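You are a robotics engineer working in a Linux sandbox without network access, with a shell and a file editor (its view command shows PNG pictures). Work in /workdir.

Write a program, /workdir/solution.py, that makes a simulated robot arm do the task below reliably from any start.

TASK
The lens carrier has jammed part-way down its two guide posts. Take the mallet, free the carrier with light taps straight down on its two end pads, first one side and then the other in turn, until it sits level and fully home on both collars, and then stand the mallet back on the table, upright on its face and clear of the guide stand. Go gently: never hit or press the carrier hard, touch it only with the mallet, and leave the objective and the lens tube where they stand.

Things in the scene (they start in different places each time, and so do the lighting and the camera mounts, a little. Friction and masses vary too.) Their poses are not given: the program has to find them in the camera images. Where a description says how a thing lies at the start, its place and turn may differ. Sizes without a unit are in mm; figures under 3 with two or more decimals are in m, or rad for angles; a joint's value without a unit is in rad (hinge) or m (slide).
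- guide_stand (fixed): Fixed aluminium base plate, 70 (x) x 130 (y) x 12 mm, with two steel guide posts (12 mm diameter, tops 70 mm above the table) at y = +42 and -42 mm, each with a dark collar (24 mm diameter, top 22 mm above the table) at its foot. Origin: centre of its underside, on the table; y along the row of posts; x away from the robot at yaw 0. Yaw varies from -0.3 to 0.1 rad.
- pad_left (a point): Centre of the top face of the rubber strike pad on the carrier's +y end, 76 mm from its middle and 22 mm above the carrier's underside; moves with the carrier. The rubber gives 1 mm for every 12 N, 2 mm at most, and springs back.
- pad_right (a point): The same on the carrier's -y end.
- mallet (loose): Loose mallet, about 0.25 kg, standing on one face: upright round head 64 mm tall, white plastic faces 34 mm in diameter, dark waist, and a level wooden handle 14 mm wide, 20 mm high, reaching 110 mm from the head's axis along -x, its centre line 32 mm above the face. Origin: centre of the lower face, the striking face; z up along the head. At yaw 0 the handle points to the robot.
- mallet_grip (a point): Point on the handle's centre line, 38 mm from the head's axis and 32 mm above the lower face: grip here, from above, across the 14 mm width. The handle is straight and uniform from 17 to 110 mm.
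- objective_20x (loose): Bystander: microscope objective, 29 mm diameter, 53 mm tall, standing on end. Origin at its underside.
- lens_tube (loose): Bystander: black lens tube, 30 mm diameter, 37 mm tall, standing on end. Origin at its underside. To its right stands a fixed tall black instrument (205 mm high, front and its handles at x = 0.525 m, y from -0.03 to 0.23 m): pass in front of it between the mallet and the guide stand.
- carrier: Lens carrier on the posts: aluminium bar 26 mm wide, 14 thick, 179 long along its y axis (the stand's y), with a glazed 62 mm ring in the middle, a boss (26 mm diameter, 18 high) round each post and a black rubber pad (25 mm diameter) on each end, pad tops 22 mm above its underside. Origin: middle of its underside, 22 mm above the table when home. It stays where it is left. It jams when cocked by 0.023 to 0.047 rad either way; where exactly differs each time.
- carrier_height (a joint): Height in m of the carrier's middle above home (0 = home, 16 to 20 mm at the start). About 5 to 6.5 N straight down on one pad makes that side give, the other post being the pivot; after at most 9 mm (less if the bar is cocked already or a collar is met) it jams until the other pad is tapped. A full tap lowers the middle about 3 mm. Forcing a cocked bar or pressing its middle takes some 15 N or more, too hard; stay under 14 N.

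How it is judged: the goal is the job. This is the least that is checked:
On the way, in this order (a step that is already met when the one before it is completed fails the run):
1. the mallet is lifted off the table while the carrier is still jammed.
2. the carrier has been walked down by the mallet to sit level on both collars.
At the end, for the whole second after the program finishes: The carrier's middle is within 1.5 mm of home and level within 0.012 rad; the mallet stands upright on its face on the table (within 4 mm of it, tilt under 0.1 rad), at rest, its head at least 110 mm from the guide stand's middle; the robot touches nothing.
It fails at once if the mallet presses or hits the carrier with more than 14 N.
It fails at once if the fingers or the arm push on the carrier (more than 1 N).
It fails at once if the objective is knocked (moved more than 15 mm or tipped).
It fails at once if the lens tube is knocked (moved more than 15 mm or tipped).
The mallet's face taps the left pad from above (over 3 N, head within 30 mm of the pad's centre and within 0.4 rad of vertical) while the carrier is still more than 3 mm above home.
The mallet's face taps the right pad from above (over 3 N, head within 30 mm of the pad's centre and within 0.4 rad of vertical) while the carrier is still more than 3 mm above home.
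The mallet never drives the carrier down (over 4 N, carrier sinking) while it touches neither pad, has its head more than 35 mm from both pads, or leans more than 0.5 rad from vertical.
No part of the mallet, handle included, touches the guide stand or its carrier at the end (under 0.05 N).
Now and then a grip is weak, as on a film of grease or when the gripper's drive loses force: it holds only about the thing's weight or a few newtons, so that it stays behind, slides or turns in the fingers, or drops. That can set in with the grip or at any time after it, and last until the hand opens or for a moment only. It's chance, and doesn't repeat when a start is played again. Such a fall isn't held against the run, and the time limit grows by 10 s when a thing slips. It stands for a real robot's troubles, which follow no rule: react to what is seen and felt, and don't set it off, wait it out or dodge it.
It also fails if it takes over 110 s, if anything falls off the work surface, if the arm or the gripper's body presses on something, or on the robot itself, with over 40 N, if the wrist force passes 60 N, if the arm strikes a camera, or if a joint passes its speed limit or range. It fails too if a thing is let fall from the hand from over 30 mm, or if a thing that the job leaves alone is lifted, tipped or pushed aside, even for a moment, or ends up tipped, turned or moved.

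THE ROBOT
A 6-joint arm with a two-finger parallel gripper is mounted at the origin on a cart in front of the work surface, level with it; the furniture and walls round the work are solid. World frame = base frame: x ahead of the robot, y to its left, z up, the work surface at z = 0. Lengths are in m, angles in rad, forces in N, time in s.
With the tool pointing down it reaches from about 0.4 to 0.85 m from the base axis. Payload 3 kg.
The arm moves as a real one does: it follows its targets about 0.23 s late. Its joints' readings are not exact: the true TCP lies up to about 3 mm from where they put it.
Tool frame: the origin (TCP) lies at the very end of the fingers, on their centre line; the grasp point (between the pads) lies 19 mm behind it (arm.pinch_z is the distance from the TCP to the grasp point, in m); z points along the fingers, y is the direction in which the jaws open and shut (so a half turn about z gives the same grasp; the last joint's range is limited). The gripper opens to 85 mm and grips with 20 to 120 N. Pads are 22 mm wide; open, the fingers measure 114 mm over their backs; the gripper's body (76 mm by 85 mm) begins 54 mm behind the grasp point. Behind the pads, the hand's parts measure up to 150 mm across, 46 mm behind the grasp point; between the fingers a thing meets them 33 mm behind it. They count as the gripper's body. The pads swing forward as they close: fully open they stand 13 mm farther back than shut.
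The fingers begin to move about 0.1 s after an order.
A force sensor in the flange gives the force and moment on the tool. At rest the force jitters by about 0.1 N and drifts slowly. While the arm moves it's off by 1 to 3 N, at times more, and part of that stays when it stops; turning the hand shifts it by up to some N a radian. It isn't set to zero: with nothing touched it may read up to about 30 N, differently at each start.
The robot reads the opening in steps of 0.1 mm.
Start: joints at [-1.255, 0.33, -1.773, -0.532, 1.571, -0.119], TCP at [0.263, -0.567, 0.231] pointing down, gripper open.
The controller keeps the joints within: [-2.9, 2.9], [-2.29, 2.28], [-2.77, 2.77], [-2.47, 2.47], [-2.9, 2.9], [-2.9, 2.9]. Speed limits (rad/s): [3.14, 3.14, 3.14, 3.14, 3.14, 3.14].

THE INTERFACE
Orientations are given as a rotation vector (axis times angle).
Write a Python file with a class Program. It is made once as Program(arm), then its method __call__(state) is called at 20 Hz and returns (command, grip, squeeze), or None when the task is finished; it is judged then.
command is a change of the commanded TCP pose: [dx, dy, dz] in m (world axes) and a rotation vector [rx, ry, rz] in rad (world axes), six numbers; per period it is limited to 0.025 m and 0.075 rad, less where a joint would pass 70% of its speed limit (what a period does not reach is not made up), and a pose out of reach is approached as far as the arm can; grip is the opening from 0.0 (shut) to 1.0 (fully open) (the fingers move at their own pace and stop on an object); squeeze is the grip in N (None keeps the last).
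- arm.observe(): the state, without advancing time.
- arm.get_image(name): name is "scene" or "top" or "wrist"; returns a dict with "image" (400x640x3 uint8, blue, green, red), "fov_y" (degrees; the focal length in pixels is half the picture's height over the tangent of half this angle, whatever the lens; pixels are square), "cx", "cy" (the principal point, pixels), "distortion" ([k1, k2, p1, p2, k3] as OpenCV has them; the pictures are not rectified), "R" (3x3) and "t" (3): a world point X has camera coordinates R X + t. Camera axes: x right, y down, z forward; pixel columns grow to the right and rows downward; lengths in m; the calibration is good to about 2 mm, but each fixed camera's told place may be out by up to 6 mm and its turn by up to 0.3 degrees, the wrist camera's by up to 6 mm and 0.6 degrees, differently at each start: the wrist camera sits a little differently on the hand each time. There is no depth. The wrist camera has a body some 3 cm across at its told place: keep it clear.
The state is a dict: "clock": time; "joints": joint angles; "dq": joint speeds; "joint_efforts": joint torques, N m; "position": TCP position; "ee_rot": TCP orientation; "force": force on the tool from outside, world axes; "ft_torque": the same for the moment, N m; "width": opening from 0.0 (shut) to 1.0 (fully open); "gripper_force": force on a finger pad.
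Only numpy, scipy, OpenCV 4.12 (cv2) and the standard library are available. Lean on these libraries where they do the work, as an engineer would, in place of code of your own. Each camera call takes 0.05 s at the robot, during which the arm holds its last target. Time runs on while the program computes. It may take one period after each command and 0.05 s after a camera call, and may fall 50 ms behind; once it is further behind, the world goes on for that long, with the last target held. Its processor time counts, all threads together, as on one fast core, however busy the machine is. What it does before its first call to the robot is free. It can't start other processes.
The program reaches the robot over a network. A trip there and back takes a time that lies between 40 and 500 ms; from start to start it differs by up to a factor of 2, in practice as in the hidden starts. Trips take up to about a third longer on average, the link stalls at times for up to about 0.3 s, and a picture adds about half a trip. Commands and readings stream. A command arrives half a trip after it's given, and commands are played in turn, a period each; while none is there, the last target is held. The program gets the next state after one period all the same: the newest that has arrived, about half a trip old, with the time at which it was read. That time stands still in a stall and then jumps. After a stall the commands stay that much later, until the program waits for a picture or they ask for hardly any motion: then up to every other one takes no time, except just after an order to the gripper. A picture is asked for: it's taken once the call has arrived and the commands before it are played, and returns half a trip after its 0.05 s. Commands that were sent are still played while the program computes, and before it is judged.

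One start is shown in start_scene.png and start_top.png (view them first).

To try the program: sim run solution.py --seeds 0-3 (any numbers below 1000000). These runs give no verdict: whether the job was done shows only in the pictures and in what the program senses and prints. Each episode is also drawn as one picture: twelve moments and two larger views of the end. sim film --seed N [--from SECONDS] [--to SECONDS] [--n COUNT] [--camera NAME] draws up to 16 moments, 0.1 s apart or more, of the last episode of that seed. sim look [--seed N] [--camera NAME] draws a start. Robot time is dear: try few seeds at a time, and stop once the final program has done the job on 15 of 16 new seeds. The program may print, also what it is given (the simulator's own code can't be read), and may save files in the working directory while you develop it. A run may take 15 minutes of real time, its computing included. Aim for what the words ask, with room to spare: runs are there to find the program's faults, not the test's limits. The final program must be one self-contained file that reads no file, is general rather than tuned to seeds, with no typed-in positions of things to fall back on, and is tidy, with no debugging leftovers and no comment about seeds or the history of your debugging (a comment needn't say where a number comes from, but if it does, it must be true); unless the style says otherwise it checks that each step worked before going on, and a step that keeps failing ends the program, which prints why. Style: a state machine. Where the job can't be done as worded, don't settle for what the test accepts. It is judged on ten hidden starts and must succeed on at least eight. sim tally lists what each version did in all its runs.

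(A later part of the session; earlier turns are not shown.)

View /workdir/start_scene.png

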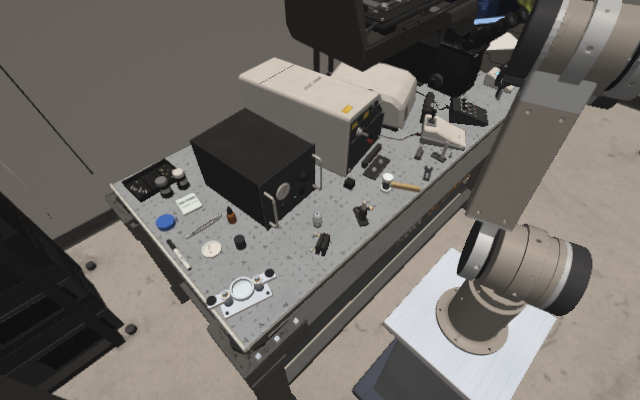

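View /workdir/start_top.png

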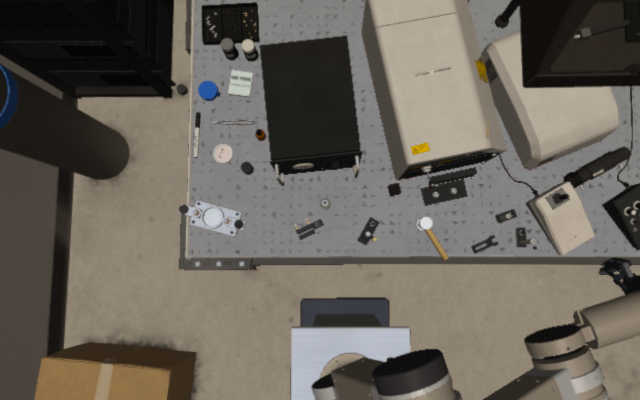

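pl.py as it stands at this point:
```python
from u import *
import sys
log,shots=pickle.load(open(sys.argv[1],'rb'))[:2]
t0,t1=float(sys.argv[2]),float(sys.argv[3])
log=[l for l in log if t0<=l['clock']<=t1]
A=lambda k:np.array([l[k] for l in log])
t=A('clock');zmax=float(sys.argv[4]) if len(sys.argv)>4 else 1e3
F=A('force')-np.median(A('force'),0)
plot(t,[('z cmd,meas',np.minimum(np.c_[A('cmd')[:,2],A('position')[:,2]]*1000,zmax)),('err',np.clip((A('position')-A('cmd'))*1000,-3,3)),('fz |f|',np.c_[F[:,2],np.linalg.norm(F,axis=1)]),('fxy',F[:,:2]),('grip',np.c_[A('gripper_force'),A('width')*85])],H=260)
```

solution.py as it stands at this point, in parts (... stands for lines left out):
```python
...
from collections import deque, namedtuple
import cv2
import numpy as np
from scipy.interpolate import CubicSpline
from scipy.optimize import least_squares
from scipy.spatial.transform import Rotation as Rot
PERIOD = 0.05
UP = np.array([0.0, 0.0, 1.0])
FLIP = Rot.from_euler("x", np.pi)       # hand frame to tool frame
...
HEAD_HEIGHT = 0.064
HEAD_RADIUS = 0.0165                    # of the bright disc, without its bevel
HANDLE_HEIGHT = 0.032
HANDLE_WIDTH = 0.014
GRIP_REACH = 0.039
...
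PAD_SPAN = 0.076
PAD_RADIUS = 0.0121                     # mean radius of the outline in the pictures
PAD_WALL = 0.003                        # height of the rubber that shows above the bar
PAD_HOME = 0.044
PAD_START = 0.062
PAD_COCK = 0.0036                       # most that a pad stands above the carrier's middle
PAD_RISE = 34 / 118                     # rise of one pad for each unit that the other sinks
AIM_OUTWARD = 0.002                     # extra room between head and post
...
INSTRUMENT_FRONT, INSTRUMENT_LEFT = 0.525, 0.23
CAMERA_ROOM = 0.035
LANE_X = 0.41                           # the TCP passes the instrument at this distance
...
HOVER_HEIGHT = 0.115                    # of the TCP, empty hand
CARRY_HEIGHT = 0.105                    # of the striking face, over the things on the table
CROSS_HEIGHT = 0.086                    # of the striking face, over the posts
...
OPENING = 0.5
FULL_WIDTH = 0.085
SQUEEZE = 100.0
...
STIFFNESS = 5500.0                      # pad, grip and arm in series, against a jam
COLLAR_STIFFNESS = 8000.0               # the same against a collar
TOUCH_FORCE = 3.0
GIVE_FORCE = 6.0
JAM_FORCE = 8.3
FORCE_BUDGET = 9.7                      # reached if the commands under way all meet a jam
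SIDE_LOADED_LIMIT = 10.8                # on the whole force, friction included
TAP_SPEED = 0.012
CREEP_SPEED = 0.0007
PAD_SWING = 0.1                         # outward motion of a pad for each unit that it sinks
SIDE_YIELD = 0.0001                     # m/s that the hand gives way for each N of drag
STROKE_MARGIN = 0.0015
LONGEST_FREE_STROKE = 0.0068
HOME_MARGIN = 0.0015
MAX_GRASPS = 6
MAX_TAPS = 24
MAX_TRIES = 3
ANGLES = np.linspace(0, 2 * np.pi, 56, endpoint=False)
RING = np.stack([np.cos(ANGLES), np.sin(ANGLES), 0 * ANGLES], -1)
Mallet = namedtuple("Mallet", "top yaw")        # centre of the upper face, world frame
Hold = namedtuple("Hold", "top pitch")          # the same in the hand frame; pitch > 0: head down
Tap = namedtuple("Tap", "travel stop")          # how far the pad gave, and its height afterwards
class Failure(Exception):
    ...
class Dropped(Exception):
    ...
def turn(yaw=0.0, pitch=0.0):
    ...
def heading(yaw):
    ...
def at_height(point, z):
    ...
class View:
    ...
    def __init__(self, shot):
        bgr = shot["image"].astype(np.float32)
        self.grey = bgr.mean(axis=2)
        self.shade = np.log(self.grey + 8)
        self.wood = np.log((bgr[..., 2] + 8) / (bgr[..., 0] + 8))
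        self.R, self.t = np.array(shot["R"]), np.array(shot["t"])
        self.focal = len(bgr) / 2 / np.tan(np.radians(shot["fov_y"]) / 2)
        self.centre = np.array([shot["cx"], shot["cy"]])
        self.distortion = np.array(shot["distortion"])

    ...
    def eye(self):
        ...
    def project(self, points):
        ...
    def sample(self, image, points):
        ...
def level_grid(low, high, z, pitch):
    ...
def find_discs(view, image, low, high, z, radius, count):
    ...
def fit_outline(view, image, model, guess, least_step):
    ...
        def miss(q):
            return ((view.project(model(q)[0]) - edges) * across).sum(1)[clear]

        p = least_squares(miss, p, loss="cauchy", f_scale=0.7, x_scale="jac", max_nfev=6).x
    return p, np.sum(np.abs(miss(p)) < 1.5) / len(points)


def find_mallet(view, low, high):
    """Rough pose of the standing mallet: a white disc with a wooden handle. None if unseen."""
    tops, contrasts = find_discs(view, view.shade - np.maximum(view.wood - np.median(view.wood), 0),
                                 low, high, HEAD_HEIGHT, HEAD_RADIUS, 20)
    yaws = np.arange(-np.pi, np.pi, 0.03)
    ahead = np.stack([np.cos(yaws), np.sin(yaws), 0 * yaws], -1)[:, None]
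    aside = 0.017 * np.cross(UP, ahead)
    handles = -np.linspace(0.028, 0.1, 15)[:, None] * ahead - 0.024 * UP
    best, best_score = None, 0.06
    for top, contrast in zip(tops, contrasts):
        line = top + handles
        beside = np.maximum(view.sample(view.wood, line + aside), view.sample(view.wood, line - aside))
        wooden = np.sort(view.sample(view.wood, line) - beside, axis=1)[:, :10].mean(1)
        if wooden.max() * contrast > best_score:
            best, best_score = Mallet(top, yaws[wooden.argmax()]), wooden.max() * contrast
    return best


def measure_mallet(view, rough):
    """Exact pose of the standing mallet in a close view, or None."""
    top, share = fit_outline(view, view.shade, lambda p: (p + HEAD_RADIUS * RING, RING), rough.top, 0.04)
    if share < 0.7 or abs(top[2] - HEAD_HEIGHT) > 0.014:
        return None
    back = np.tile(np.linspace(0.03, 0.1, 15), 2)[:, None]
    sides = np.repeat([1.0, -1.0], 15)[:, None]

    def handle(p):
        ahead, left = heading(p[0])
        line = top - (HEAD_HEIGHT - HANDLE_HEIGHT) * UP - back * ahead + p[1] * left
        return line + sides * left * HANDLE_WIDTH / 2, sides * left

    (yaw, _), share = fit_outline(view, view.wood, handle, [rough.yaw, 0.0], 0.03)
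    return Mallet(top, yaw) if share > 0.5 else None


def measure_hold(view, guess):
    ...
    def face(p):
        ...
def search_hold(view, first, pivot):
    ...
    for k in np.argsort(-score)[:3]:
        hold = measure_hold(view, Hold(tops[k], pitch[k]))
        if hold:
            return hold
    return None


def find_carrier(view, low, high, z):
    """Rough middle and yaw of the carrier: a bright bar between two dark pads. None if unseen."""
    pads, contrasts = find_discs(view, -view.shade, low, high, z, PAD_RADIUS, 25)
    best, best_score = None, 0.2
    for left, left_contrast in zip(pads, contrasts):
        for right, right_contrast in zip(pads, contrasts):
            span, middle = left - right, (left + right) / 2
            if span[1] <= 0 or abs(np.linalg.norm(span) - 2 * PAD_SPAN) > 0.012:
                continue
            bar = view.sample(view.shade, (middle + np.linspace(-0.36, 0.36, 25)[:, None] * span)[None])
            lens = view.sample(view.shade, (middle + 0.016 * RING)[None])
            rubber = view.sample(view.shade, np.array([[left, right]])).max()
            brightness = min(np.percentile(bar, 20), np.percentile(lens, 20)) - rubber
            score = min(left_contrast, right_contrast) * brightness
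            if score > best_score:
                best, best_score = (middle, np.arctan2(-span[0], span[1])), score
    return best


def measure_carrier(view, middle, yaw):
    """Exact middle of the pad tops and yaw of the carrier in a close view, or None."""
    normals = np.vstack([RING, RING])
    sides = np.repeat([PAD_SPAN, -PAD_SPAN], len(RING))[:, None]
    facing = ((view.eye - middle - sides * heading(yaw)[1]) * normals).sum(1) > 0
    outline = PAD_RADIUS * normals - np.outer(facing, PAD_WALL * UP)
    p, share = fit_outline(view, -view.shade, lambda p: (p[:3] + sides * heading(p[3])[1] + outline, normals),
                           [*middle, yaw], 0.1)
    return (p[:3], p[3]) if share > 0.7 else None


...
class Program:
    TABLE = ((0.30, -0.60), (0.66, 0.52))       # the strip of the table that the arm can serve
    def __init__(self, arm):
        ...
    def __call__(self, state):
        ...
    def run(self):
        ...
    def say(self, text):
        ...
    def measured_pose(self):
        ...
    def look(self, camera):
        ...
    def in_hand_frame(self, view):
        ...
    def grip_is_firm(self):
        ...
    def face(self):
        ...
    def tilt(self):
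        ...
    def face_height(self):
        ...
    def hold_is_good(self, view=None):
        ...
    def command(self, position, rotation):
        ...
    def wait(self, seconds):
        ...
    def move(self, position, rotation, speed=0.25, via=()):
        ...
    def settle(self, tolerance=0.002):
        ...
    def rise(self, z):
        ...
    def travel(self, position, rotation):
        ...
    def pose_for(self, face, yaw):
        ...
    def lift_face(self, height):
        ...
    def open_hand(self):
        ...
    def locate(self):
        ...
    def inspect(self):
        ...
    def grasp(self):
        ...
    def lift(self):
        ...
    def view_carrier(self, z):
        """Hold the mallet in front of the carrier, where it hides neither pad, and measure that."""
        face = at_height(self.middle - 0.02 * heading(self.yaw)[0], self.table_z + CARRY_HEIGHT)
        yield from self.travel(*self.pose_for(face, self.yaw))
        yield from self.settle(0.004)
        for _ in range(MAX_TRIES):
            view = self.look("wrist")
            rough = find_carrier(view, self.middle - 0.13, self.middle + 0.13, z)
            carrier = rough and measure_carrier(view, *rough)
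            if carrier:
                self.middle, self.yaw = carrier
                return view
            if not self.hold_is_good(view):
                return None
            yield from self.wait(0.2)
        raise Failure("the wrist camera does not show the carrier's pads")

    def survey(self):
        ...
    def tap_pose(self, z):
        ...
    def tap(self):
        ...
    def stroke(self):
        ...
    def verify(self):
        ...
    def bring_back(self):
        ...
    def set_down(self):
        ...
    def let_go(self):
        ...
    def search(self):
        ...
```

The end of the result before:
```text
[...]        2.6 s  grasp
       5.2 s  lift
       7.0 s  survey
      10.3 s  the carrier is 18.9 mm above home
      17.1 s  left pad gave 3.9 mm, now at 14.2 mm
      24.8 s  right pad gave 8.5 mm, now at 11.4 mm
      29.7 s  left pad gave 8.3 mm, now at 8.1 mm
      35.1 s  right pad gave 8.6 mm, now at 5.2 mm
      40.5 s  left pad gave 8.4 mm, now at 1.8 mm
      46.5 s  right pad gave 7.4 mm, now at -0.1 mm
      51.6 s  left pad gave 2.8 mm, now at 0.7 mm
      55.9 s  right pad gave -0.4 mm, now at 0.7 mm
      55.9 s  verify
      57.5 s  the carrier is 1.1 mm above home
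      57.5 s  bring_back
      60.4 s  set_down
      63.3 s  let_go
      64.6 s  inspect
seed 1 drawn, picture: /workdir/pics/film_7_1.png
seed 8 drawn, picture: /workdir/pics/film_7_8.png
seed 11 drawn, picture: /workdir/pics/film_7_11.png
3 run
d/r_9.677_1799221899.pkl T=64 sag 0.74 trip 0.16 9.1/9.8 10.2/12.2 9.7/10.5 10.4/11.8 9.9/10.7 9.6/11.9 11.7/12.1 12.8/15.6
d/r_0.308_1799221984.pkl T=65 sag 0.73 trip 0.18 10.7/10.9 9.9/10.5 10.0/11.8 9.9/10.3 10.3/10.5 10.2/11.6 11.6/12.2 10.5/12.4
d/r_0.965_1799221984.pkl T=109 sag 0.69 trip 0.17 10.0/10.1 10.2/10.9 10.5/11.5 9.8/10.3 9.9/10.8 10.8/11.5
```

```bash
cd /workdir; python3 pl.py d/r_0.965*.pkl 10 45 102; python3 -c "
from solution import *
import pickle,glob
log,shots,x=pickle.load(open(glob.glob('d/r_0.965*')[0],'rb'))
print(x['table_z'],[ (s[0],s[1]) for s in shots[:9]])
cv2.imwrite('m2.png',np.vstack([np.hstack([shots[i][2]['image'],shots[i+1][2]['image']]) for i in (1,3,5)]))
c=shots[0][2];c['image']=cv2.imread('tops/11.png');print(find_mallet(View(c),*Program.TABLE))
"
```

View /workdir/m.png

View /workdir/m2.png

View /workdir/pics/film_7_11.png

```text
-0.002794283015523369 [('top', 'locate'), ('wrist', 'inspect'), ('wrist', 'grasp'), ('wrist', 'lift'), ('wrist', 'survey'), ('wrist', 'tap'), ('wrist', 'tap'), ('wrist', 'tap'), ('wrist', 'survey')]
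Mallet(top=array([ 0.562, -0.264,  0.064]), yaw=np.float64(-1.9115926535898011))
```

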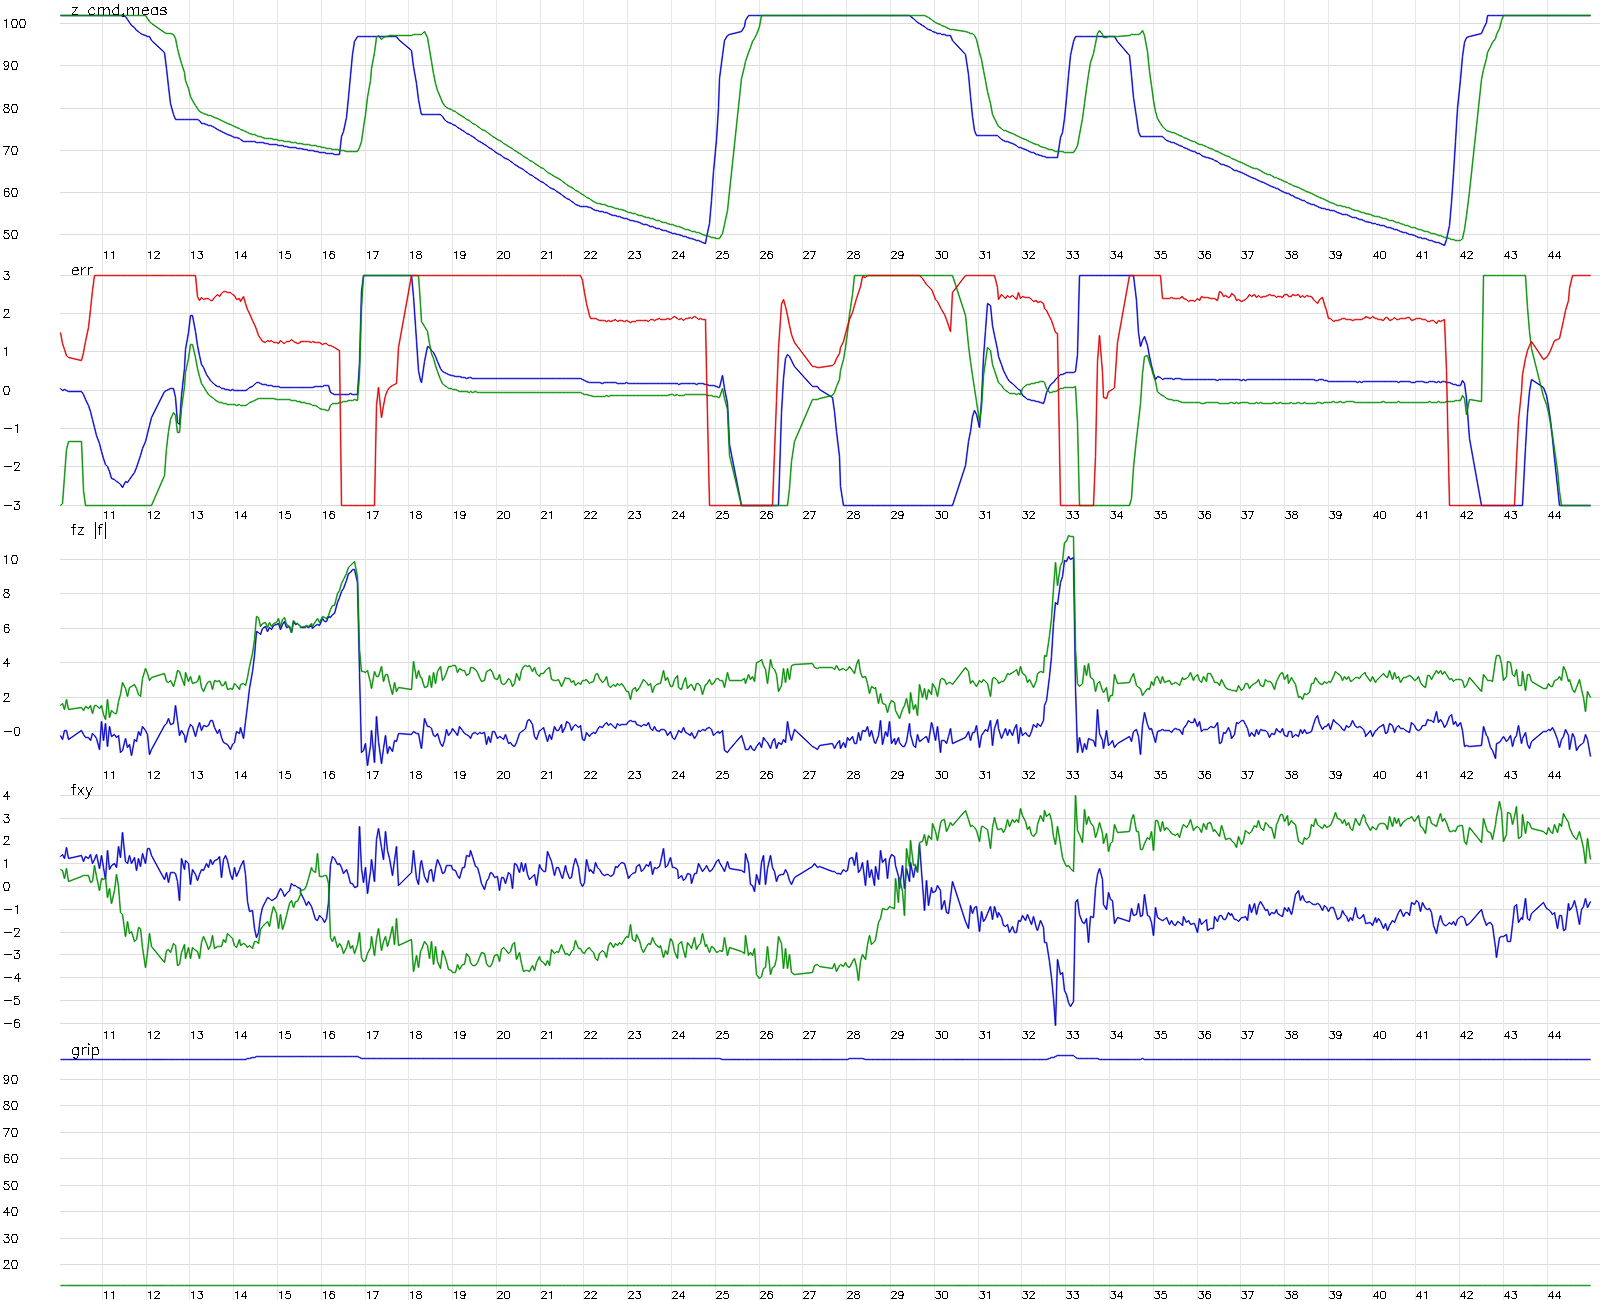

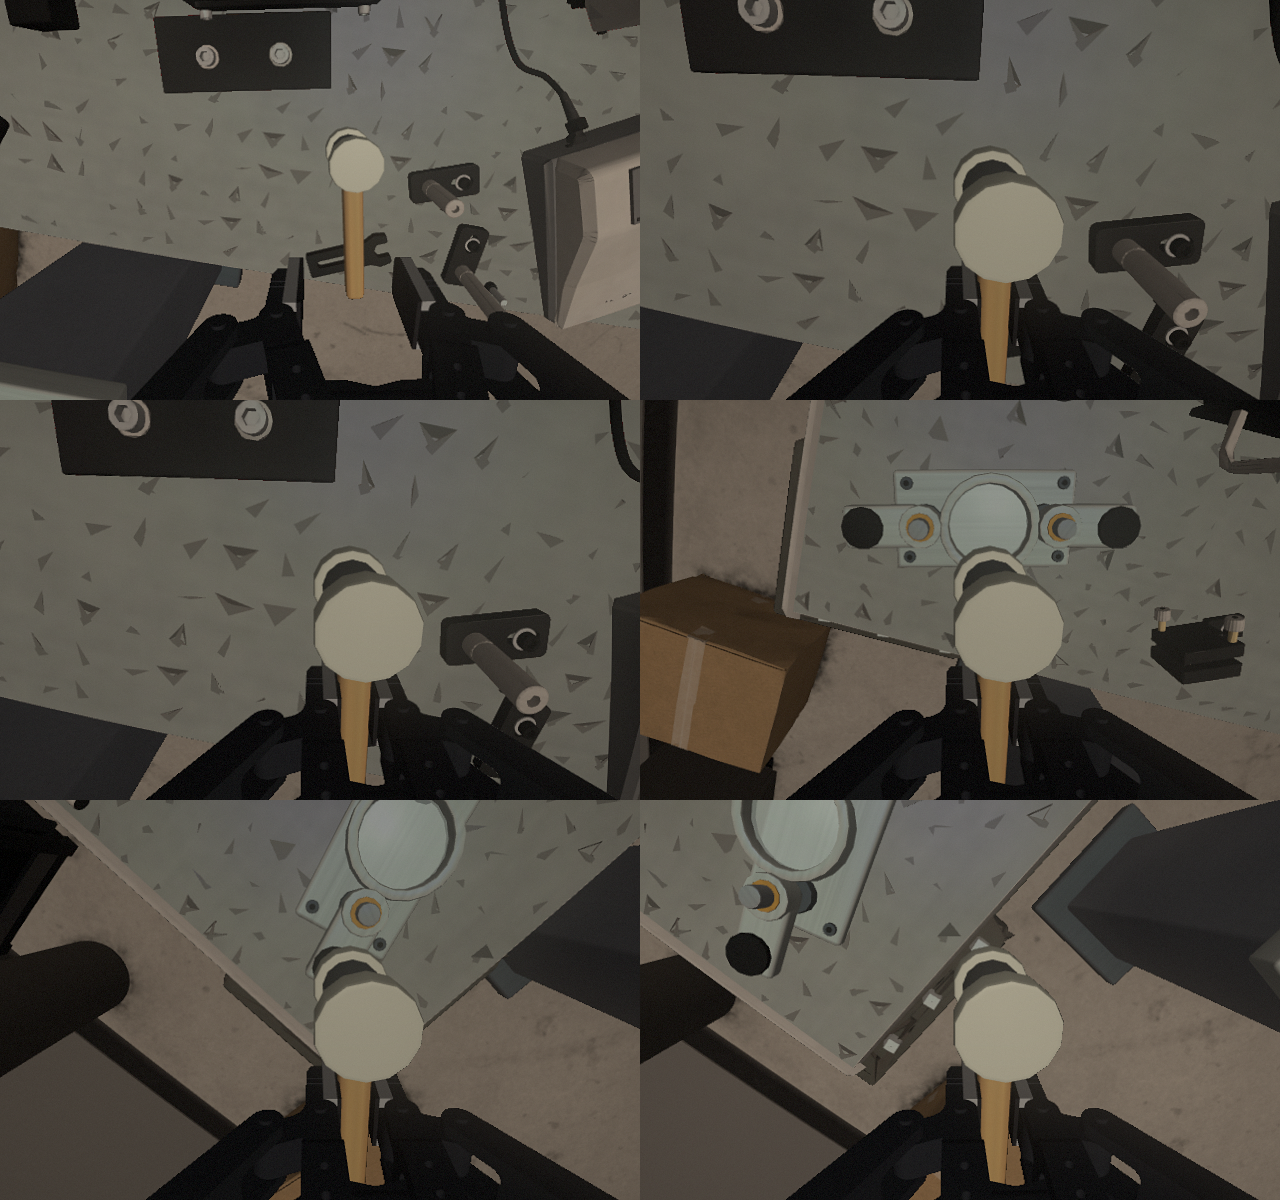

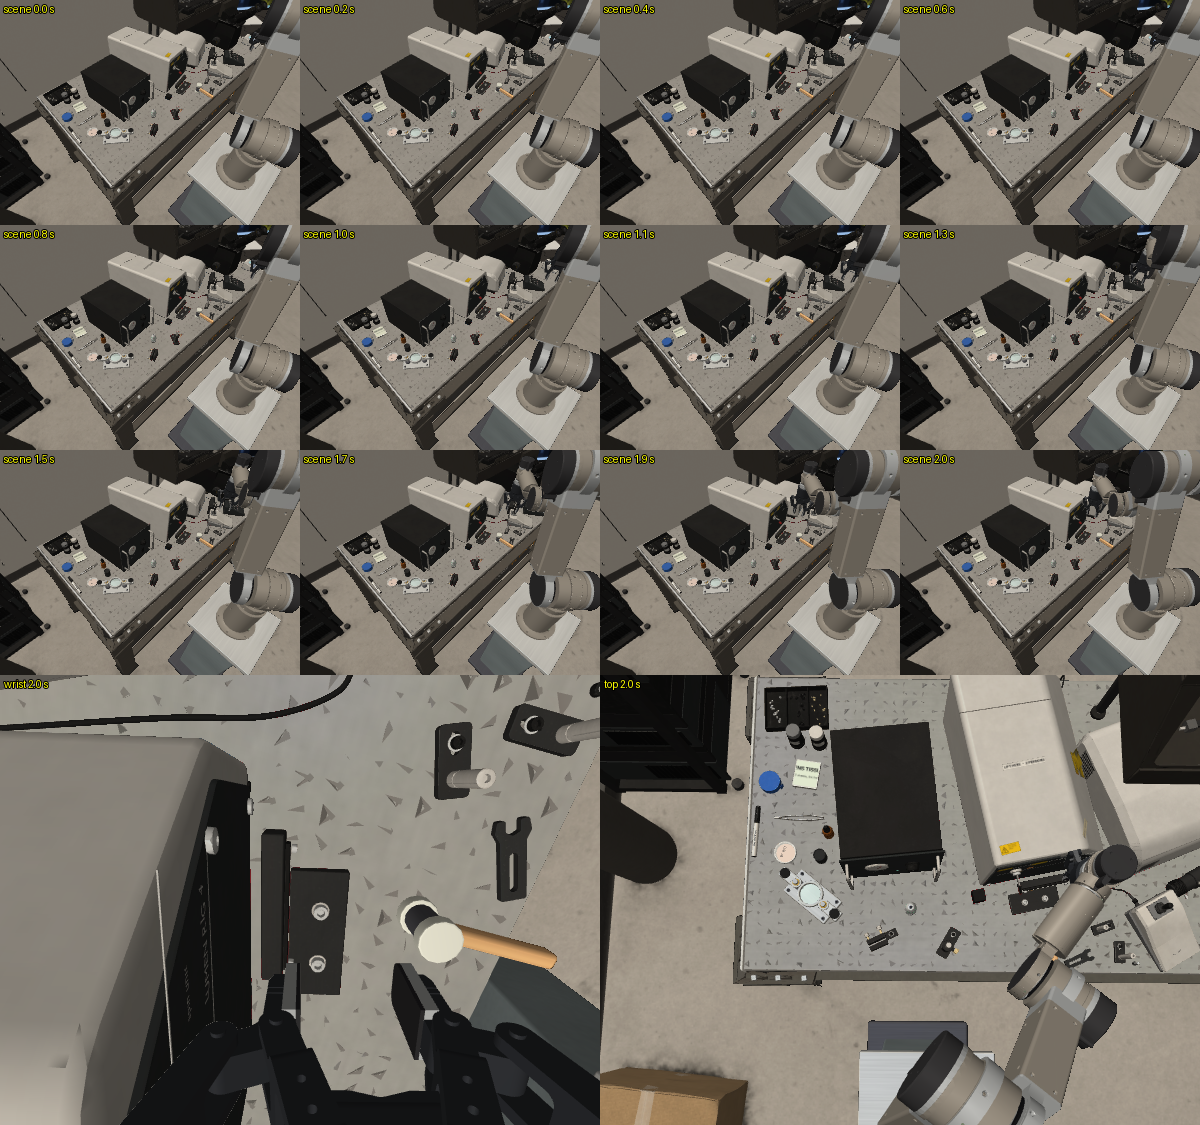

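```bash
cd /workdir; for s in $(seq 28 70); do p=$(sim look --seed $s --camera top | cut -d' ' -f2); mv $p tops/$s.png; done; python3 -c "
from solution import *
import pickle,glob
np.set_printoptions(precision=4,suppress=True)
log,shots,x=pickle.load(open(glob.glob('d/r_0.965*')[0],'rb'))
m,y=find_carrier(View(shots[0][2]),*Program.TABLE,.062);print(m,y)
v=View(shots[4][2]);r=find_carrier(v,m-.13,m+.13,.059);print(r,measure_carrier(v,*r))
print(find_discs(v,-v.shade,m-.13,m+.13,.059,PAD_RADIUS,8))
"
```

```text
[0.451 0.317 0.062] 0.28010797529805376
(array([0.376, 0.339, 0.059]), np.float64(-0.8742723382105562)) (array([0.3725, 0.3365, 0.0575]), np.float64(-0.8620337399834318))
(array([[0.431, 0.385, 0.059],
       [0.321, 0.293, 0.059],
       [0.475, 0.239, 0.059],
       [0.553, 0.213, 0.059],
       [0.347, 0.299, 0.059],
       [0.581, 0.227, 0.059],
       [0.559, 0.187, 0.059],
       [0.423, 0.305, 0.059]]), array([1.0212, 0.8687, 0.8626, 0.7353, 0.6756, 0.5764, 0.5015, 0.4862],
      dtype=float32))
```

```bash
cd /workdir; python3 - <<'E'
s=open('solution.py').read()
a=s.index('def find_mallet'); b=s.index('def measure_mallet')
s=s[:a]+'''def find_mallet(view, low, high):
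    """Rough pose of the standing mallet: a white disc with a wooden handle. None if unseen."""
    tops, _ = find_discs(view, view.white, low, high, HEAD_HEIGHT, HEAD_RADIUS, 25)
    yaws = np.arange(-np.pi, np.pi, 0.03)
    ahead = np.stack([np.cos(yaws), np.sin(yaws), 0 * yaws], -1)[:, None]
    aside = 0.017 * np.cross(UP, ahead)
    handles = -np.linspace(0.028, 0.1, 15)[:, None] * ahead - 0.024 * UP
    best, best_score = None, 0.03
    for top in tops:
        disc, around = view.sample(view.white, top + np.array([0.6 * RING, 1.7 * RING]) * HEAD_RADIUS)
        line = top + handles
        beside = np.maximum(view.sample(view.wood, line + aside), view.sample(view.wood, line - aside))
        wooden = np.sort(view.sample(view.wood, line) - beside, axis=1)[:, :8].mean(1)
        score = max(wooden.max(), 0) * (np.percentile(disc, 10) - np.percentile(around, 70))
        if score > best_score:
            best, best_score = Mallet(top, yaws[wooden.argmax()]), score
        SC.append(score)
    return best


'''+s[b:]
a=s.index('def find_carrier'); b=s.index('def measure_carrier')
s=s[:a]+'''def find_carrier(view, low, high, z, near=None):
    """Rough middle and yaw of the carrier: a bright lens between two dark pads. None if unseen.

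    near is an earlier (middle, yaw) that the result has to agree with.
    """
    pads, contrasts = find_discs(view, -view.shade, low, high, z, PAD_RADIUS, 30)
    best, best_score = None, 0.04
    for left, left_contrast in zip(pads, contrasts):
        for right, right_contrast in zip(pads, contrasts):
            span, middle = left - right, (left + right) / 2
            yaw = np.arctan2(-span[0], span[1])
            if span[1] <= 0 or abs(np.linalg.norm(span) - 2 * PAD_SPAN) > 0.012:
                continue
            if near and (np.hypot(*(middle - near[0])[:2]) > 0.035 or abs(yaw - near[1]) > 0.15):
                continue
            bar = view.sample(view.shade, (middle + np.linspace(-0.36, 0.36, 25)[:, None] * span)[None])
            lens, around = view.sample(view.shade, middle + np.array([0.014 * RING, 0.085 * RING]))
            brightness = (np.percentile(lens, 25) + np.percentile(bar, 40)) / 2 - np.percentile(around, 60)
            score = min(left_contrast, right_contrast) * brightness
            if score > best_score:
                best, best_score = (middle, yaw), score
            SC.append(score)
    return best


'''+s[b:]
s=s.replace('''        self.grey = bgr.mean(axis=2)
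        self.shade = np.log(self.grey + 8)
        self.wood = np.log((bgr[..., 2] + 8) / (bgr[..., 0] + 8))
''','''        bgr *= 110 / np.median(bgr[::4, ::4].reshape(-1, 3), axis=0)    # takes out the light's tint
        self.shade = np.log(bgr.mean(axis=2) + 8)
        self.white = np.log(bgr.min(axis=2) + 8)
        self.wood = (bgr[..., 2] - bgr[..., 0]) / 110
''')
s=s.replace("self.middle + 0.13, z)","self.middle + 0.13, z, (self.middle, self.yaw))").replace("return (p[:3], p[3]) if share > 0.7","return (p[:3], p[3]) if share > 0.8")
open('solution.py','w').write(s)
E
cat > tv.py <<'E'
import solution as S
from solution import *
import pickle,glob,time
np.set_printoptions(precision=3,suppress=True)
c=pickle.load(open('d/p0_0.pkl','rb'))['top']
ims=[]
for i in range(4,71):
  c['image']=cv2.imread(f'tops/{i}.png');v=View(c)
  S.SC=[];m=find_mallet(v,*Program.TABLE);a=np.sort(S.SC)[::-1][:2]
  S.SC=[];k=find_carrier(v,*Program.TABLE,.062);b=np.sort(S.SC)[::-1][:2]
  print(i,a,b,m and (m.top[:2],round(m.yaw,2)),k and (k[0][:2],round(k[1],2)))
for f in glob.glob('d/r_*'):
  log,shots,x=pickle.load(open(f,'rb'))
  for n,tag,c,st,p in shots:
    v=View(c)
    if n=='top': m=find_mallet(v,*Program.TABLE);k=find_carrier(v,*Program.TABLE,.062)
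    elif tag=='inspect':
      S.SC=[];r=find_mallet(v,m.top-.06,m.top+.06);print(tag,np.sort(S.SC)[::-1][:2],r,r and measure_mallet(v,r))
    elif tag in('survey','verify') and 'r_0.965' not in f or tag=='survey' and st['clock']<12:
      S.SC=[];r=find_carrier(v,k[0]-.13,k[0]+.13,x['table_z']+(.062 if tag=='survey' else .044),k);print(tag,np.sort(S.SC)[::-1][:2],r,r and measure_carrier(v,*r))
E
python3 tv.py | sed 's/array//g;s/np.float64//g'
```

```text
4 [0.307 0.027] [0.401 0.008] (([ 0.406, -0.22 ]), (-0.05)) (([0.433, 0.327]), (0.15))
5 [0.248 0.039] [0.356 0.007] (([ 0.384, -0.24 ]), (-0.56)) (([0.445, 0.294]), (-0.4))
6 [0.262 0.   ] [0.218 0.006] (([ 0.398, -0.25 ]), (0.49)) (([0.485, 0.314]), (-0.09))
7 [0.312 0.019] [0.342 0.009] (([ 0.438, -0.226]), (-0.41)) (([0.484, 0.384]), (-0.49))
8 [0.337 0.005] [0.375 0.01 ] (([ 0.426, -0.306]), (-0.62)) (([0.407, 0.361]), (0.4))
9 [0.302 0.003] [0.323 0.008] (([ 0.414, -0.154]), (-0.44)) (([0.428, 0.28 ]), (0.03))
10 [0.255 0.007] [0.201 0.03 ] (([ 0.384, -0.236]), (-0.38)) (([0.441, 0.305]), (-0.29))
11 [-0. -0.] [0.313 0.009] None (([0.481, 0.269]), (-0.71))
12 [0.248 0.002] [0.446 0.014] (([ 0.342, -0.254]), (-0.11)) (([0.455, 0.288]), (-0.46))
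13 [0.305 0.   ] [0.25  0.006] (([ 0.45 , -0.142]), (0.07)) (([0.478, 0.277]), (-0.62))
14 [0.275 0.001] [ 0.237 -0.   ] (([ 0.434, -0.354]), (-0.77)) (([0.377, 0.314]), (0.31))
15 [0.188 0.019] [0.227 0.005] (([ 0.352, -0.27 ]), (-0.29)) (([0.407, 0.285]), (-0.34))
16 [0.256 0.001] [0.265 0.005] (([ 0.392, -0.25 ]), (-0.11)) (([0.484, 0.263]), (-0.4))
17 [0.174 0.002] [0.213 0.008] (([ 0.372, -0.264]), (0.13)) (([0.454, 0.303]), (-0.05))
18 [0.001 0.   ] [0.298 0.016] None (([0.488, 0.24 ]), (-0.51))
19 [0.305 0.001] [0.205 0.012] (([ 0.416, -0.276]), (-0.47)) (([0.5  , 0.307]), (-0.19))
20 [0.144 0.   ] [0.282 0.01 ] (([ 0.378, -0.22 ]), (-0.53)) (([0.431, 0.268]), (0.26))
21 [0.267 0.013] [0.177 0.01 ] (([ 0.402, -0.18 ]), (0.01)) (([0.41 , 0.328]), (-0.03))
22 [0.296 0.018] [0.366 0.012] (([ 0.404, -0.168]), (-0.02)) (([0.366, 0.268]), (-0.05))
23 [-0. -0.] [0.288 0.017] None (([0.516, 0.368]), (-0.36))
24 [0.251 0.014] [0.297 0.005] (([ 0.378, -0.258]), (-0.56)) (([0.524, 0.349]), (-0.0))
25 [0.232 0.001] [0.215 0.008] (([ 0.404, -0.216]), (0.43)) (([0.494, 0.289]), (-0.3))
26 [0.274 0.013] [0.278 0.01 ] (([ 0.394, -0.31 ]), (-0.56)) (([0.46 , 0.315]), (0.3))
27 [0.254 0.001] [0.298 0.005] (([ 0.402, -0.172]), (-0.05)) (([0.441, 0.321]), (-0.29))
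28 [0.246 0.   ] [0.364 0.008] (([ 0.384, -0.268]), (0.04)) (([0.484, 0.335]), (-0.53))
29 [0.292 0.004] [0.335 0.01 ] (([ 0.406, -0.344]), (-0.23)) (([0.372, 0.296]), (0.03))
30 [0.266 0.002] [0.217 0.008] (([ 0.39 , -0.234]), (-0.11)) (([0.419, 0.258]), (-0.34))
31 [0.267 0.001] [0.312 0.011] (([ 0.404, -0.204]), (0.7)) (([0.502, 0.362]), (0.24))
32 [0.25  0.007] [0.422 0.01 ] (([ 0.374, -0.256]), (-0.02)) (([0.389, 0.355]), (-0.34))
33 [0.276 0.   ] [0.36  0.007] (([ 0.388, -0.18 ]), (-0.02)) (([0.441, 0.31 ]), (-0.01))
34 [0.262 0.001] [0.25  0.005] (([ 0.426, -0.224]), (-0.08)) (([0.492, 0.309]), (0.24))
35 [0.18  0.002] [0.192 0.007] (([ 0.376, -0.264]), (-0.41)) (([0.427, 0.37 ]), (0.04))
36 [0.275 0.038] [0.237 0.008] (([ 0.406, -0.354]), (-0.26)) (([0.402, 0.332]), (-0.22))
37 [0.266 0.002] [0.376 0.008] (([ 0.356, -0.216]), (0.07)) (([0.456, 0.346]), (0.05))
38 [0.301 0.008] [0.228 0.005] (([ 0.398, -0.148]), (-0.35)) (([0.491, 0.289]), (-0.26))
39 [0.256 0.039] [0.38  0.007] (([ 0.44 , -0.306]), (-0.08)) (([0.47 , 0.238]), (-0.48))
40 [0.25 0.  ] [0.27  0.004] (([ 0.368, -0.238]), (-0.53)) (([0.393, 0.307]), (-0.4))
41 [0.212 0.   ] [0.223 0.013] (([ 0.344, -0.266]), (-0.08)) (([0.474, 0.315]), (-0.03))
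42 [0.242 0.016] [0.225 0.003] (([ 0.348, -0.248]), (-0.02)) (([0.49 , 0.349]), (-0.05))
43 [0.335 0.021] [ 0.357 -0.001] (([ 0.436, -0.34 ]), (-0.02)) (([0.454, 0.342]), (-0.03))
44 [0.23  0.002] [0.31  0.014] (([ 0.348, -0.262]), (0.1)) (([0.484, 0.354]), (-0.08))
45 [0. 0.] [0.341 0.01 ] None (([0.449, 0.295]), (-0.29))
46 [0.267 0.005] [ 0.386 -0.005] (([ 0.42 , -0.308]), (-0.2)) (([0.424, 0.257]), (-0.33))
47 [0.323 0.   ] [0.354 0.006] (([ 0.376, -0.302]), (0.49)) (([0.435, 0.319]), (0.12))
48 [0.235 0.002] [0.292 0.008] (([ 0.384, -0.206]), (0.01)) (([0.433, 0.305]), (-0.18))
49 [0.23 0.  ] [0.273 0.006] (([ 0.38 , -0.254]), (-0.05)) (([0.444, 0.281]), (0.24))
50 [ 0. -0.] [0.272 0.01 ] None (([0.373, 0.273]), (0.04))
51 [0.272 0.028] [0.247 0.011] (([ 0.424, -0.122]), (0.04)) (([0.44 , 0.369]), (-0.11))
52 [0. 0.] [0.341 0.011] None (([0.454, 0.269]), (-0.62))
53 [0.278 0.001] [0.379 0.014] (([ 0.406, -0.33 ]), (-0.71)) (([0.489, 0.308]), (0.12))
54 [0.207 0.   ] [0.233 0.009] (([ 0.394, -0.174]), (-0.05)) (([0.374, 0.291]), (-0.11))
55 [0.237 0.001] [0.345 0.007] (([ 0.368, -0.236]), (-0.17)) (([0.394, 0.382]), (0.03))
56 [0.308 0.   ] [0.3   0.008] (([ 0.406, -0.204]), (0.22)) (([0.43 , 0.348]), (0.48))
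57 [0.266 0.002] [0.373 0.015] (([ 0.386, -0.34 ]), (-0.02)) (([0.447, 0.225]), (-0.55))
58 [0.243 0.   ] [0.175 0.008] (([ 0.402, -0.268]), (-0.56)) (([0.466, 0.252]), (-0.36))
59 [0.257 0.019] [0.21  0.006] (([ 0.37, -0.24]), (-0.17)) (([0.449, 0.362]), (0.09))
60 [0.262 0.008] [0.251 0.008] (([ 0.374, -0.238]), (-0.47)) (([0.496, 0.355]), (-0.08))
61 [0.283 0.011] [0.264 0.007] (([ 0.394, -0.276]), (-0.2)) (([0.411, 0.333]), (0.25))
62 [0.261 0.001] [0.378 0.009] (([ 0.388, -0.34 ]), (-0.41)) (([0.502, 0.363]), (0.08))
63 [0.237 0.001] [0.172 0.01 ] (([ 0.346, -0.28 ]), (0.04)) (([0.413, 0.285]), (0.12))
64 [0.274 0.   ] [0.32  0.009] (([ 0.376, -0.204]), (0.16)) (([0.369, 0.26 ]), (0.07))
65 [0.172 0.002] [0.336 0.015] (([ 0.39 , -0.296]), (-0.23)) (([0.417, 0.278]), (0.04))
66 [0.223 0.014] [0.391 0.007] (([ 0.404, -0.268]), (-0.56)) (([0.473, 0.354]), (-0.18))
67 [0.292 0.003] [0.316 0.009] (([ 0.35 , -0.268]), (-0.47)) (([0.437, 0.332]), (-0.35))
68 [0.25 0.  ] [0.255 0.008] (([ 0.386, -0.256]), (0.16)) (([0.45 , 0.313]), (-0.16))
69 [0.233 0.001] [0.147 0.008] (([ 0.382, -0.184]), (0.22)) (([0.425, 0.374]), (0.12))
70 [0.244 0.   ] [0.265 0.014] (([ 0.382, -0.258]), (-0.17)) (([0.434, 0.321]), (0.27))
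inspect [ 0.165 -0.   ] Mallet(top=([ 0.454, -0.344,  0.064]), yaw=(0.2784073464101846)) Mallet(top=([ 0.454, -0.342,  0.061]), yaw=(0.25057090674316845))
survey [0.192] (([0.453, 0.312, 0.059]), (0.29271307522399714)) (([0.452, 0.312, 0.061]), (0.2853346994021839))
inspect [ 0.305 -0.   ] Mallet(top=([ 0.448, -0.316,  0.064]), yaw=(-0.5315926535898101)) Mallet(top=([ 0.446, -0.314,  0.062]), yaw=(-0.5814381046567931))
survey [0.618] (([0.434, 0.362, 0.06 ]), (0.3927606656373215)) (([0.434, 0.361, 0.061]), (0.3891200238757025))
verify [0.526] (([0.434, 0.361, 0.042]), (0.39787435761716944)) (([0.434, 0.361, 0.044]), (0.39017455656376293))
inspect [0.302 0.   ] Mallet(top=([ 0.45 , -0.314,  0.064]), yaw=(-0.6215926535898095)) Mallet(top=([ 0.447, -0.314,  0.062]), yaw=(-0.5922841054621993))
inspect [ 0.264 -0.   ] Mallet(top=([ 0.448, -0.226,  0.064]), yaw=(0.03840734641018617)) Mallet(top=([ 0.445, -0.227,  0.056]), yaw=(-0.016970388313131003))
survey [0.424] (([0.479, 0.321, 0.054]), (0.13082739607405697)) (([0.479, 0.321, 0.056]), (0.13316449321298143))
verify [0.329] (([0.479, 0.32 , 0.036]), (0.13255153229667402)) (([0.479, 0.321, 0.037]), (0.13465318025480533))
inspect [ 0.261 -0.   ] Mallet(top=([ 0.448, -0.226,  0.064]), yaw=(0.03840734641018617)) Mallet(top=([ 0.446, -0.227,  0.056]), yaw=(-0.008874797610066274))
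```

```bash
cd /workdir; python3 - <<'E'
s=open('solution.py').read()
s=s.replace("        self.white = np.log(bgr.min(axis=2) + 8)\n","")
s=s.replace("find_discs(view, view.white, low, high, HEAD_HEIGHT, HEAD_RADIUS, 25)","find_discs(view, view.shade, low, high, HEAD_HEIGHT, HEAD_RADIUS, 100)")
s=s.replace('''        disc, around = view.sample(view.white, top + np.array([0.6 * RING, 1.7 * RING]) * HEAD_RADIUS)
''','''        disc, around = view.sample(view.shade, top + np.array([0.6 * RING, 1.7 * RING]) * HEAD_RADIUS)
        whiteness = np.percentile(disc, 10) - np.percentile(around, 65)
        if whiteness < 0.1:
            continue
''')
s=s.replace("max(wooden.max(), 0) * (np.percentile(disc, 10) - np.percentile(around, 70))","wooden.max() * whiteness").replace("None, 0.03","None, 0.05").replace("None, 0.04","None, 0.05")
open('solution.py','w').write(s)
E
python3 tv.py | sed 's/array//g;s/np.float64//g' | cut -c1-75; sed -i '/SC.append/d' solution.py
```

```text
4 [0.314 0.033] [0.401 0.008] (([ 0.408, -0.22 ]), (-0.05)) (([0.433, 0.327
5 [0.257 0.059] [0.356 0.007] (([ 0.384, -0.24 ]), (-0.56)) (([0.445, 0.294
6 [0.273 0.001] [0.218 0.006] (([ 0.398, -0.25 ]), (0.49)) (([0.485, 0.314]
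7 [0.325 0.023] [0.342 0.009] (([ 0.438, -0.226]), (-0.41)) (([0.484, 0.384
8 [0.303 0.006] [0.375 0.01 ] (([ 0.426, -0.306]), (-0.62)) (([0.407, 0.361
9 [0.313 0.003] [0.323 0.008] (([ 0.414, -0.154]), (-0.44)) (([0.428, 0.28 
10 [0.225 0.007] [0.201 0.03 ] (([ 0.384, -0.238]), (-0.41)) (([0.441, 0.30
11 [0.247 0.001] [0.313 0.009] (([ 0.382, -0.306]), (-0.11)) (([0.481, 0.26
12 [0.258 0.002] [0.446 0.014] (([ 0.342, -0.254]), (-0.11)) (([0.455, 0.28
13 [0.318 0.   ] [0.25  0.006] (([ 0.45 , -0.142]), (0.07)) (([0.478, 0.277
14 [0.275 0.001] [ 0.237 -0.   ] (([ 0.436, -0.354]), (-0.74)) (([0.377, 0.
15 [0.196 0.027] [0.227 0.005] (([ 0.354, -0.27 ]), (-0.29)) (([0.407, 0.28
16 [0.265 0.002] [0.265 0.005] (([ 0.394, -0.25 ]), (-0.11)) (([0.484, 0.26
17 [0.171 0.004] [0.213 0.008] (([ 0.372, -0.264]), (0.13)) (([0.454, 0.303
18 [0.19  0.001] [0.298 0.016] (([ 0.388, -0.196]), (0.25)) (([0.488, 0.24 
19 [0.309 0.002] [0.205 0.012] (([ 0.416, -0.276]), (-0.47)) (([0.5  , 0.30
20 [0.158 0.   ] [0.282 0.01 ] (([ 0.378, -0.22 ]), (-0.53)) (([0.431, 0.26
21 [0.279 0.016] [0.177 0.01 ] (([ 0.402, -0.18 ]), (0.01)) (([0.41 , 0.328
22 [0.307 0.031] [0.366 0.012] (([ 0.404, -0.168]), (-0.02)) (([0.366, 0.26
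23 [ 0.215 -0.   ] [0.288 0.017] (([ 0.406, -0.176]), (-0.38)) (([0.516, 0.
24 [0.261 0.021] [0.297 0.005] (([ 0.378, -0.258]), (-0.56)) (([0.524, 0.34
25 [0.251 0.001] [0.215 0.008] (([ 0.406, -0.216]), (0.43)) (([0.494, 0.289
26 [0.288 0.012] [0.278 0.01 ] (([ 0.394, -0.31 ]), (-0.56)) (([0.46 , 0.31
27 [0.244 0.001] [0.298 0.005] (([ 0.402, -0.172]), (-0.05)) (([0.441, 0.32
28 [0.256 0.   ] [0.364 0.008] (([ 0.384, -0.268]), (0.04)) (([0.484, 0.335
29 [0.284 0.005] [0.335 0.01 ] (([ 0.406, -0.344]), (-0.23)) (([0.372, 0.29
30 [0.28  0.007] [0.217 0.008] (([ 0.39 , -0.234]), (-0.11)) (([0.419, 0.25
31 [0.279 0.002] [0.312 0.011] (([ 0.404, -0.204]), (0.7)) (([0.502, 0.362]
32 [0.261 0.008] [0.422 0.01 ] (([ 0.374, -0.256]), (-0.02)) (([0.389, 0.35
33 [0.29 0.  ] [0.36  0.007] (([ 0.39, -0.18]), (-0.02)) (([0.441, 0.31 ]),
34 [0.27  0.002] [0.25  0.005] (([ 0.426, -0.224]), (-0.08)) (([0.492, 0.30
35 [0.182 0.002] [0.192 0.007] (([ 0.376, -0.264]), (-0.41)) (([0.427, 0.37
36 [0.283 0.044] [0.237 0.008] (([ 0.408, -0.354]), (-0.26)) (([0.402, 0.33
37 [0.278 0.003] [0.376 0.008] (([ 0.356, -0.216]), (0.07)) (([0.456, 0.346
38 [0.312 0.009] [0.228 0.005] (([ 0.398, -0.148]), (-0.35)) (([0.491, 0.28
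39 [0.263 0.043] [0.38  0.007] (([ 0.442, -0.306]), (-0.08)) (([0.47 , 0.23
40 [ 0.262 -0.   ] [0.27  0.004] (([ 0.37 , -0.238]), (-0.53)) (([0.393, 0.
41 [0.204 0.002] [0.223 0.013] (([ 0.344, -0.266]), (-0.08)) (([0.474, 0.31
42 [0.252 0.02 ] [0.225 0.003] (([ 0.348, -0.248]), (-0.02)) (([0.49 , 0.34
43 [0.318 0.02 ] [ 0.357 -0.001] (([ 0.436, -0.34 ]), (-0.02)) (([0.454, 0.
44 [0.213 0.003] [0.31  0.014] (([ 0.348, -0.262]), (0.1)) (([0.484, 0.354]
45 [0.194 0.   ] [0.341 0.01 ] (([ 0.382, -0.22 ]), (0.49)) (([0.449, 0.295
46 [0.28  0.007] [ 0.386 -0.005] (([ 0.42 , -0.308]), (-0.2)) (([0.424, 0.2
47 [0.335 0.001] [0.354 0.006] (([ 0.376, -0.302]), (0.49)) (([0.435, 0.319
48 [0.241 0.003] [0.292 0.008] (([ 0.384, -0.206]), (0.01)) (([0.433, 0.305
49 [0.24  0.002] [0.273 0.006] (([ 0.38 , -0.254]), (-0.05)) (([0.444, 0.28
50 [0.163 0.   ] [0.272 0.01 ] (([ 0.362, -0.276]), (-0.29)) (([0.373, 0.27
51 [0.282 0.035] [0.247 0.011] (([ 0.424, -0.122]), (0.04)) (([0.44 , 0.369
52 [ 0.246 -0.   ] [0.341 0.011] (([ 0.4  , -0.186]), (0.01)) (([0.454, 0.2
53 [0.257 0.001] [0.379 0.014] (([ 0.406, -0.332]), (-0.74)) (([0.489, 0.30
54 [0.217 0.   ] [0.233 0.009] (([ 0.394, -0.174]), (-0.05)) (([0.374, 0.29
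55 [0.247 0.001] [0.345 0.007] (([ 0.368, -0.236]), (-0.17)) (([0.394, 0.38
56 [0.309 0.   ] [0.3   0.008] (([ 0.406, -0.204]), (0.22)) (([0.43 , 0.348
57 [0.277 0.003] [0.373 0.015] (([ 0.386, -0.34 ]), (-0.02)) (([0.447, 0.22
58 [0.237 0.   ] [0.175 0.008] (([ 0.404, -0.268]), (-0.53)) (([0.466, 0.25
59 [0.268 0.024] [0.21  0.006] (([ 0.37, -0.24]), (-0.17)) (([0.449, 0.362]
60 [0.268 0.012] [0.251 0.008] (([ 0.374, -0.238]), (-0.47)) (([0.496, 0.35
61 [0.297 0.012] [0.264 0.007] (([ 0.394, -0.276]), (-0.2)) (([0.411, 0.333
62 [0.261 0.001] [0.378 0.009] (([ 0.388, -0.34 ]), (-0.41)) (([0.502, 0.36
63 [0.247 0.001] [0.172 0.01 ] (([ 0.346, -0.28 ]), (0.04)) (([0.413, 0.285
64 [0.286 0.002] [0.32  0.009] (([ 0.376, -0.202]), (0.16)) (([0.369, 0.26 
65 [0.176 0.002] [0.336 0.015] (([ 0.39 , -0.296]), (-0.23)) (([0.417, 0.27
66 [0.231 0.021] [0.391 0.007] (([ 0.404, -0.268]), (-0.56)) (([0.473, 0.35
67 [0.279 0.003] [0.316 0.009] (([ 0.35 , -0.268]), (-0.47)) (([0.437, 0.33
68 [0.247 0.001] [0.255 0.008] (([ 0.388, -0.256]), (0.13)) (([0.45 , 0.313
69 [0.243 0.001] [0.147 0.008] (([ 0.382, -0.184]), (0.22)) (([0.425, 0.374
70 [0.242 0.   ] [0.265 0.014] (([ 0.382, -0.258]), (-0.17)) (([0.434, 0.32
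inspect [0.167] Mallet(top=([ 0.454, -0.344,  0.064]), yaw=(0.2784073464101
survey [0.192] (([0.453, 0.312, 0.059]), (0.29271307522399714)) (([0.452, 0
inspect [ 0.289 -0.   ] Mallet(top=([ 0.448, -0.316,  0.064]), yaw=(-0.5315
survey [0.618] (([0.434, 0.362, 0.06 ]), (0.3927606656373215)) (([0.434, 0.
verify [0.526] (([0.434, 0.361, 0.042]), (0.39787435761716944)) (([0.434, 0
inspect [0.289] Mallet(top=([ 0.45 , -0.314,  0.064]), yaw=(-0.621592653589
inspect [0.271] Mallet(top=([ 0.448, -0.226,  0.064]), yaw=(0.0384073464101
survey [0.424] (([0.479, 0.321, 0.054]), (0.13082739607405697)) (([0.479, 0
verify [0.329] (([0.479, 0.32 , 0.036]), (0.13255153229667402)) (([0.479, 0
inspect [0.27] Mallet(top=([ 0.448, -0.226,  0.064]), yaw=(0.03840734641018
```

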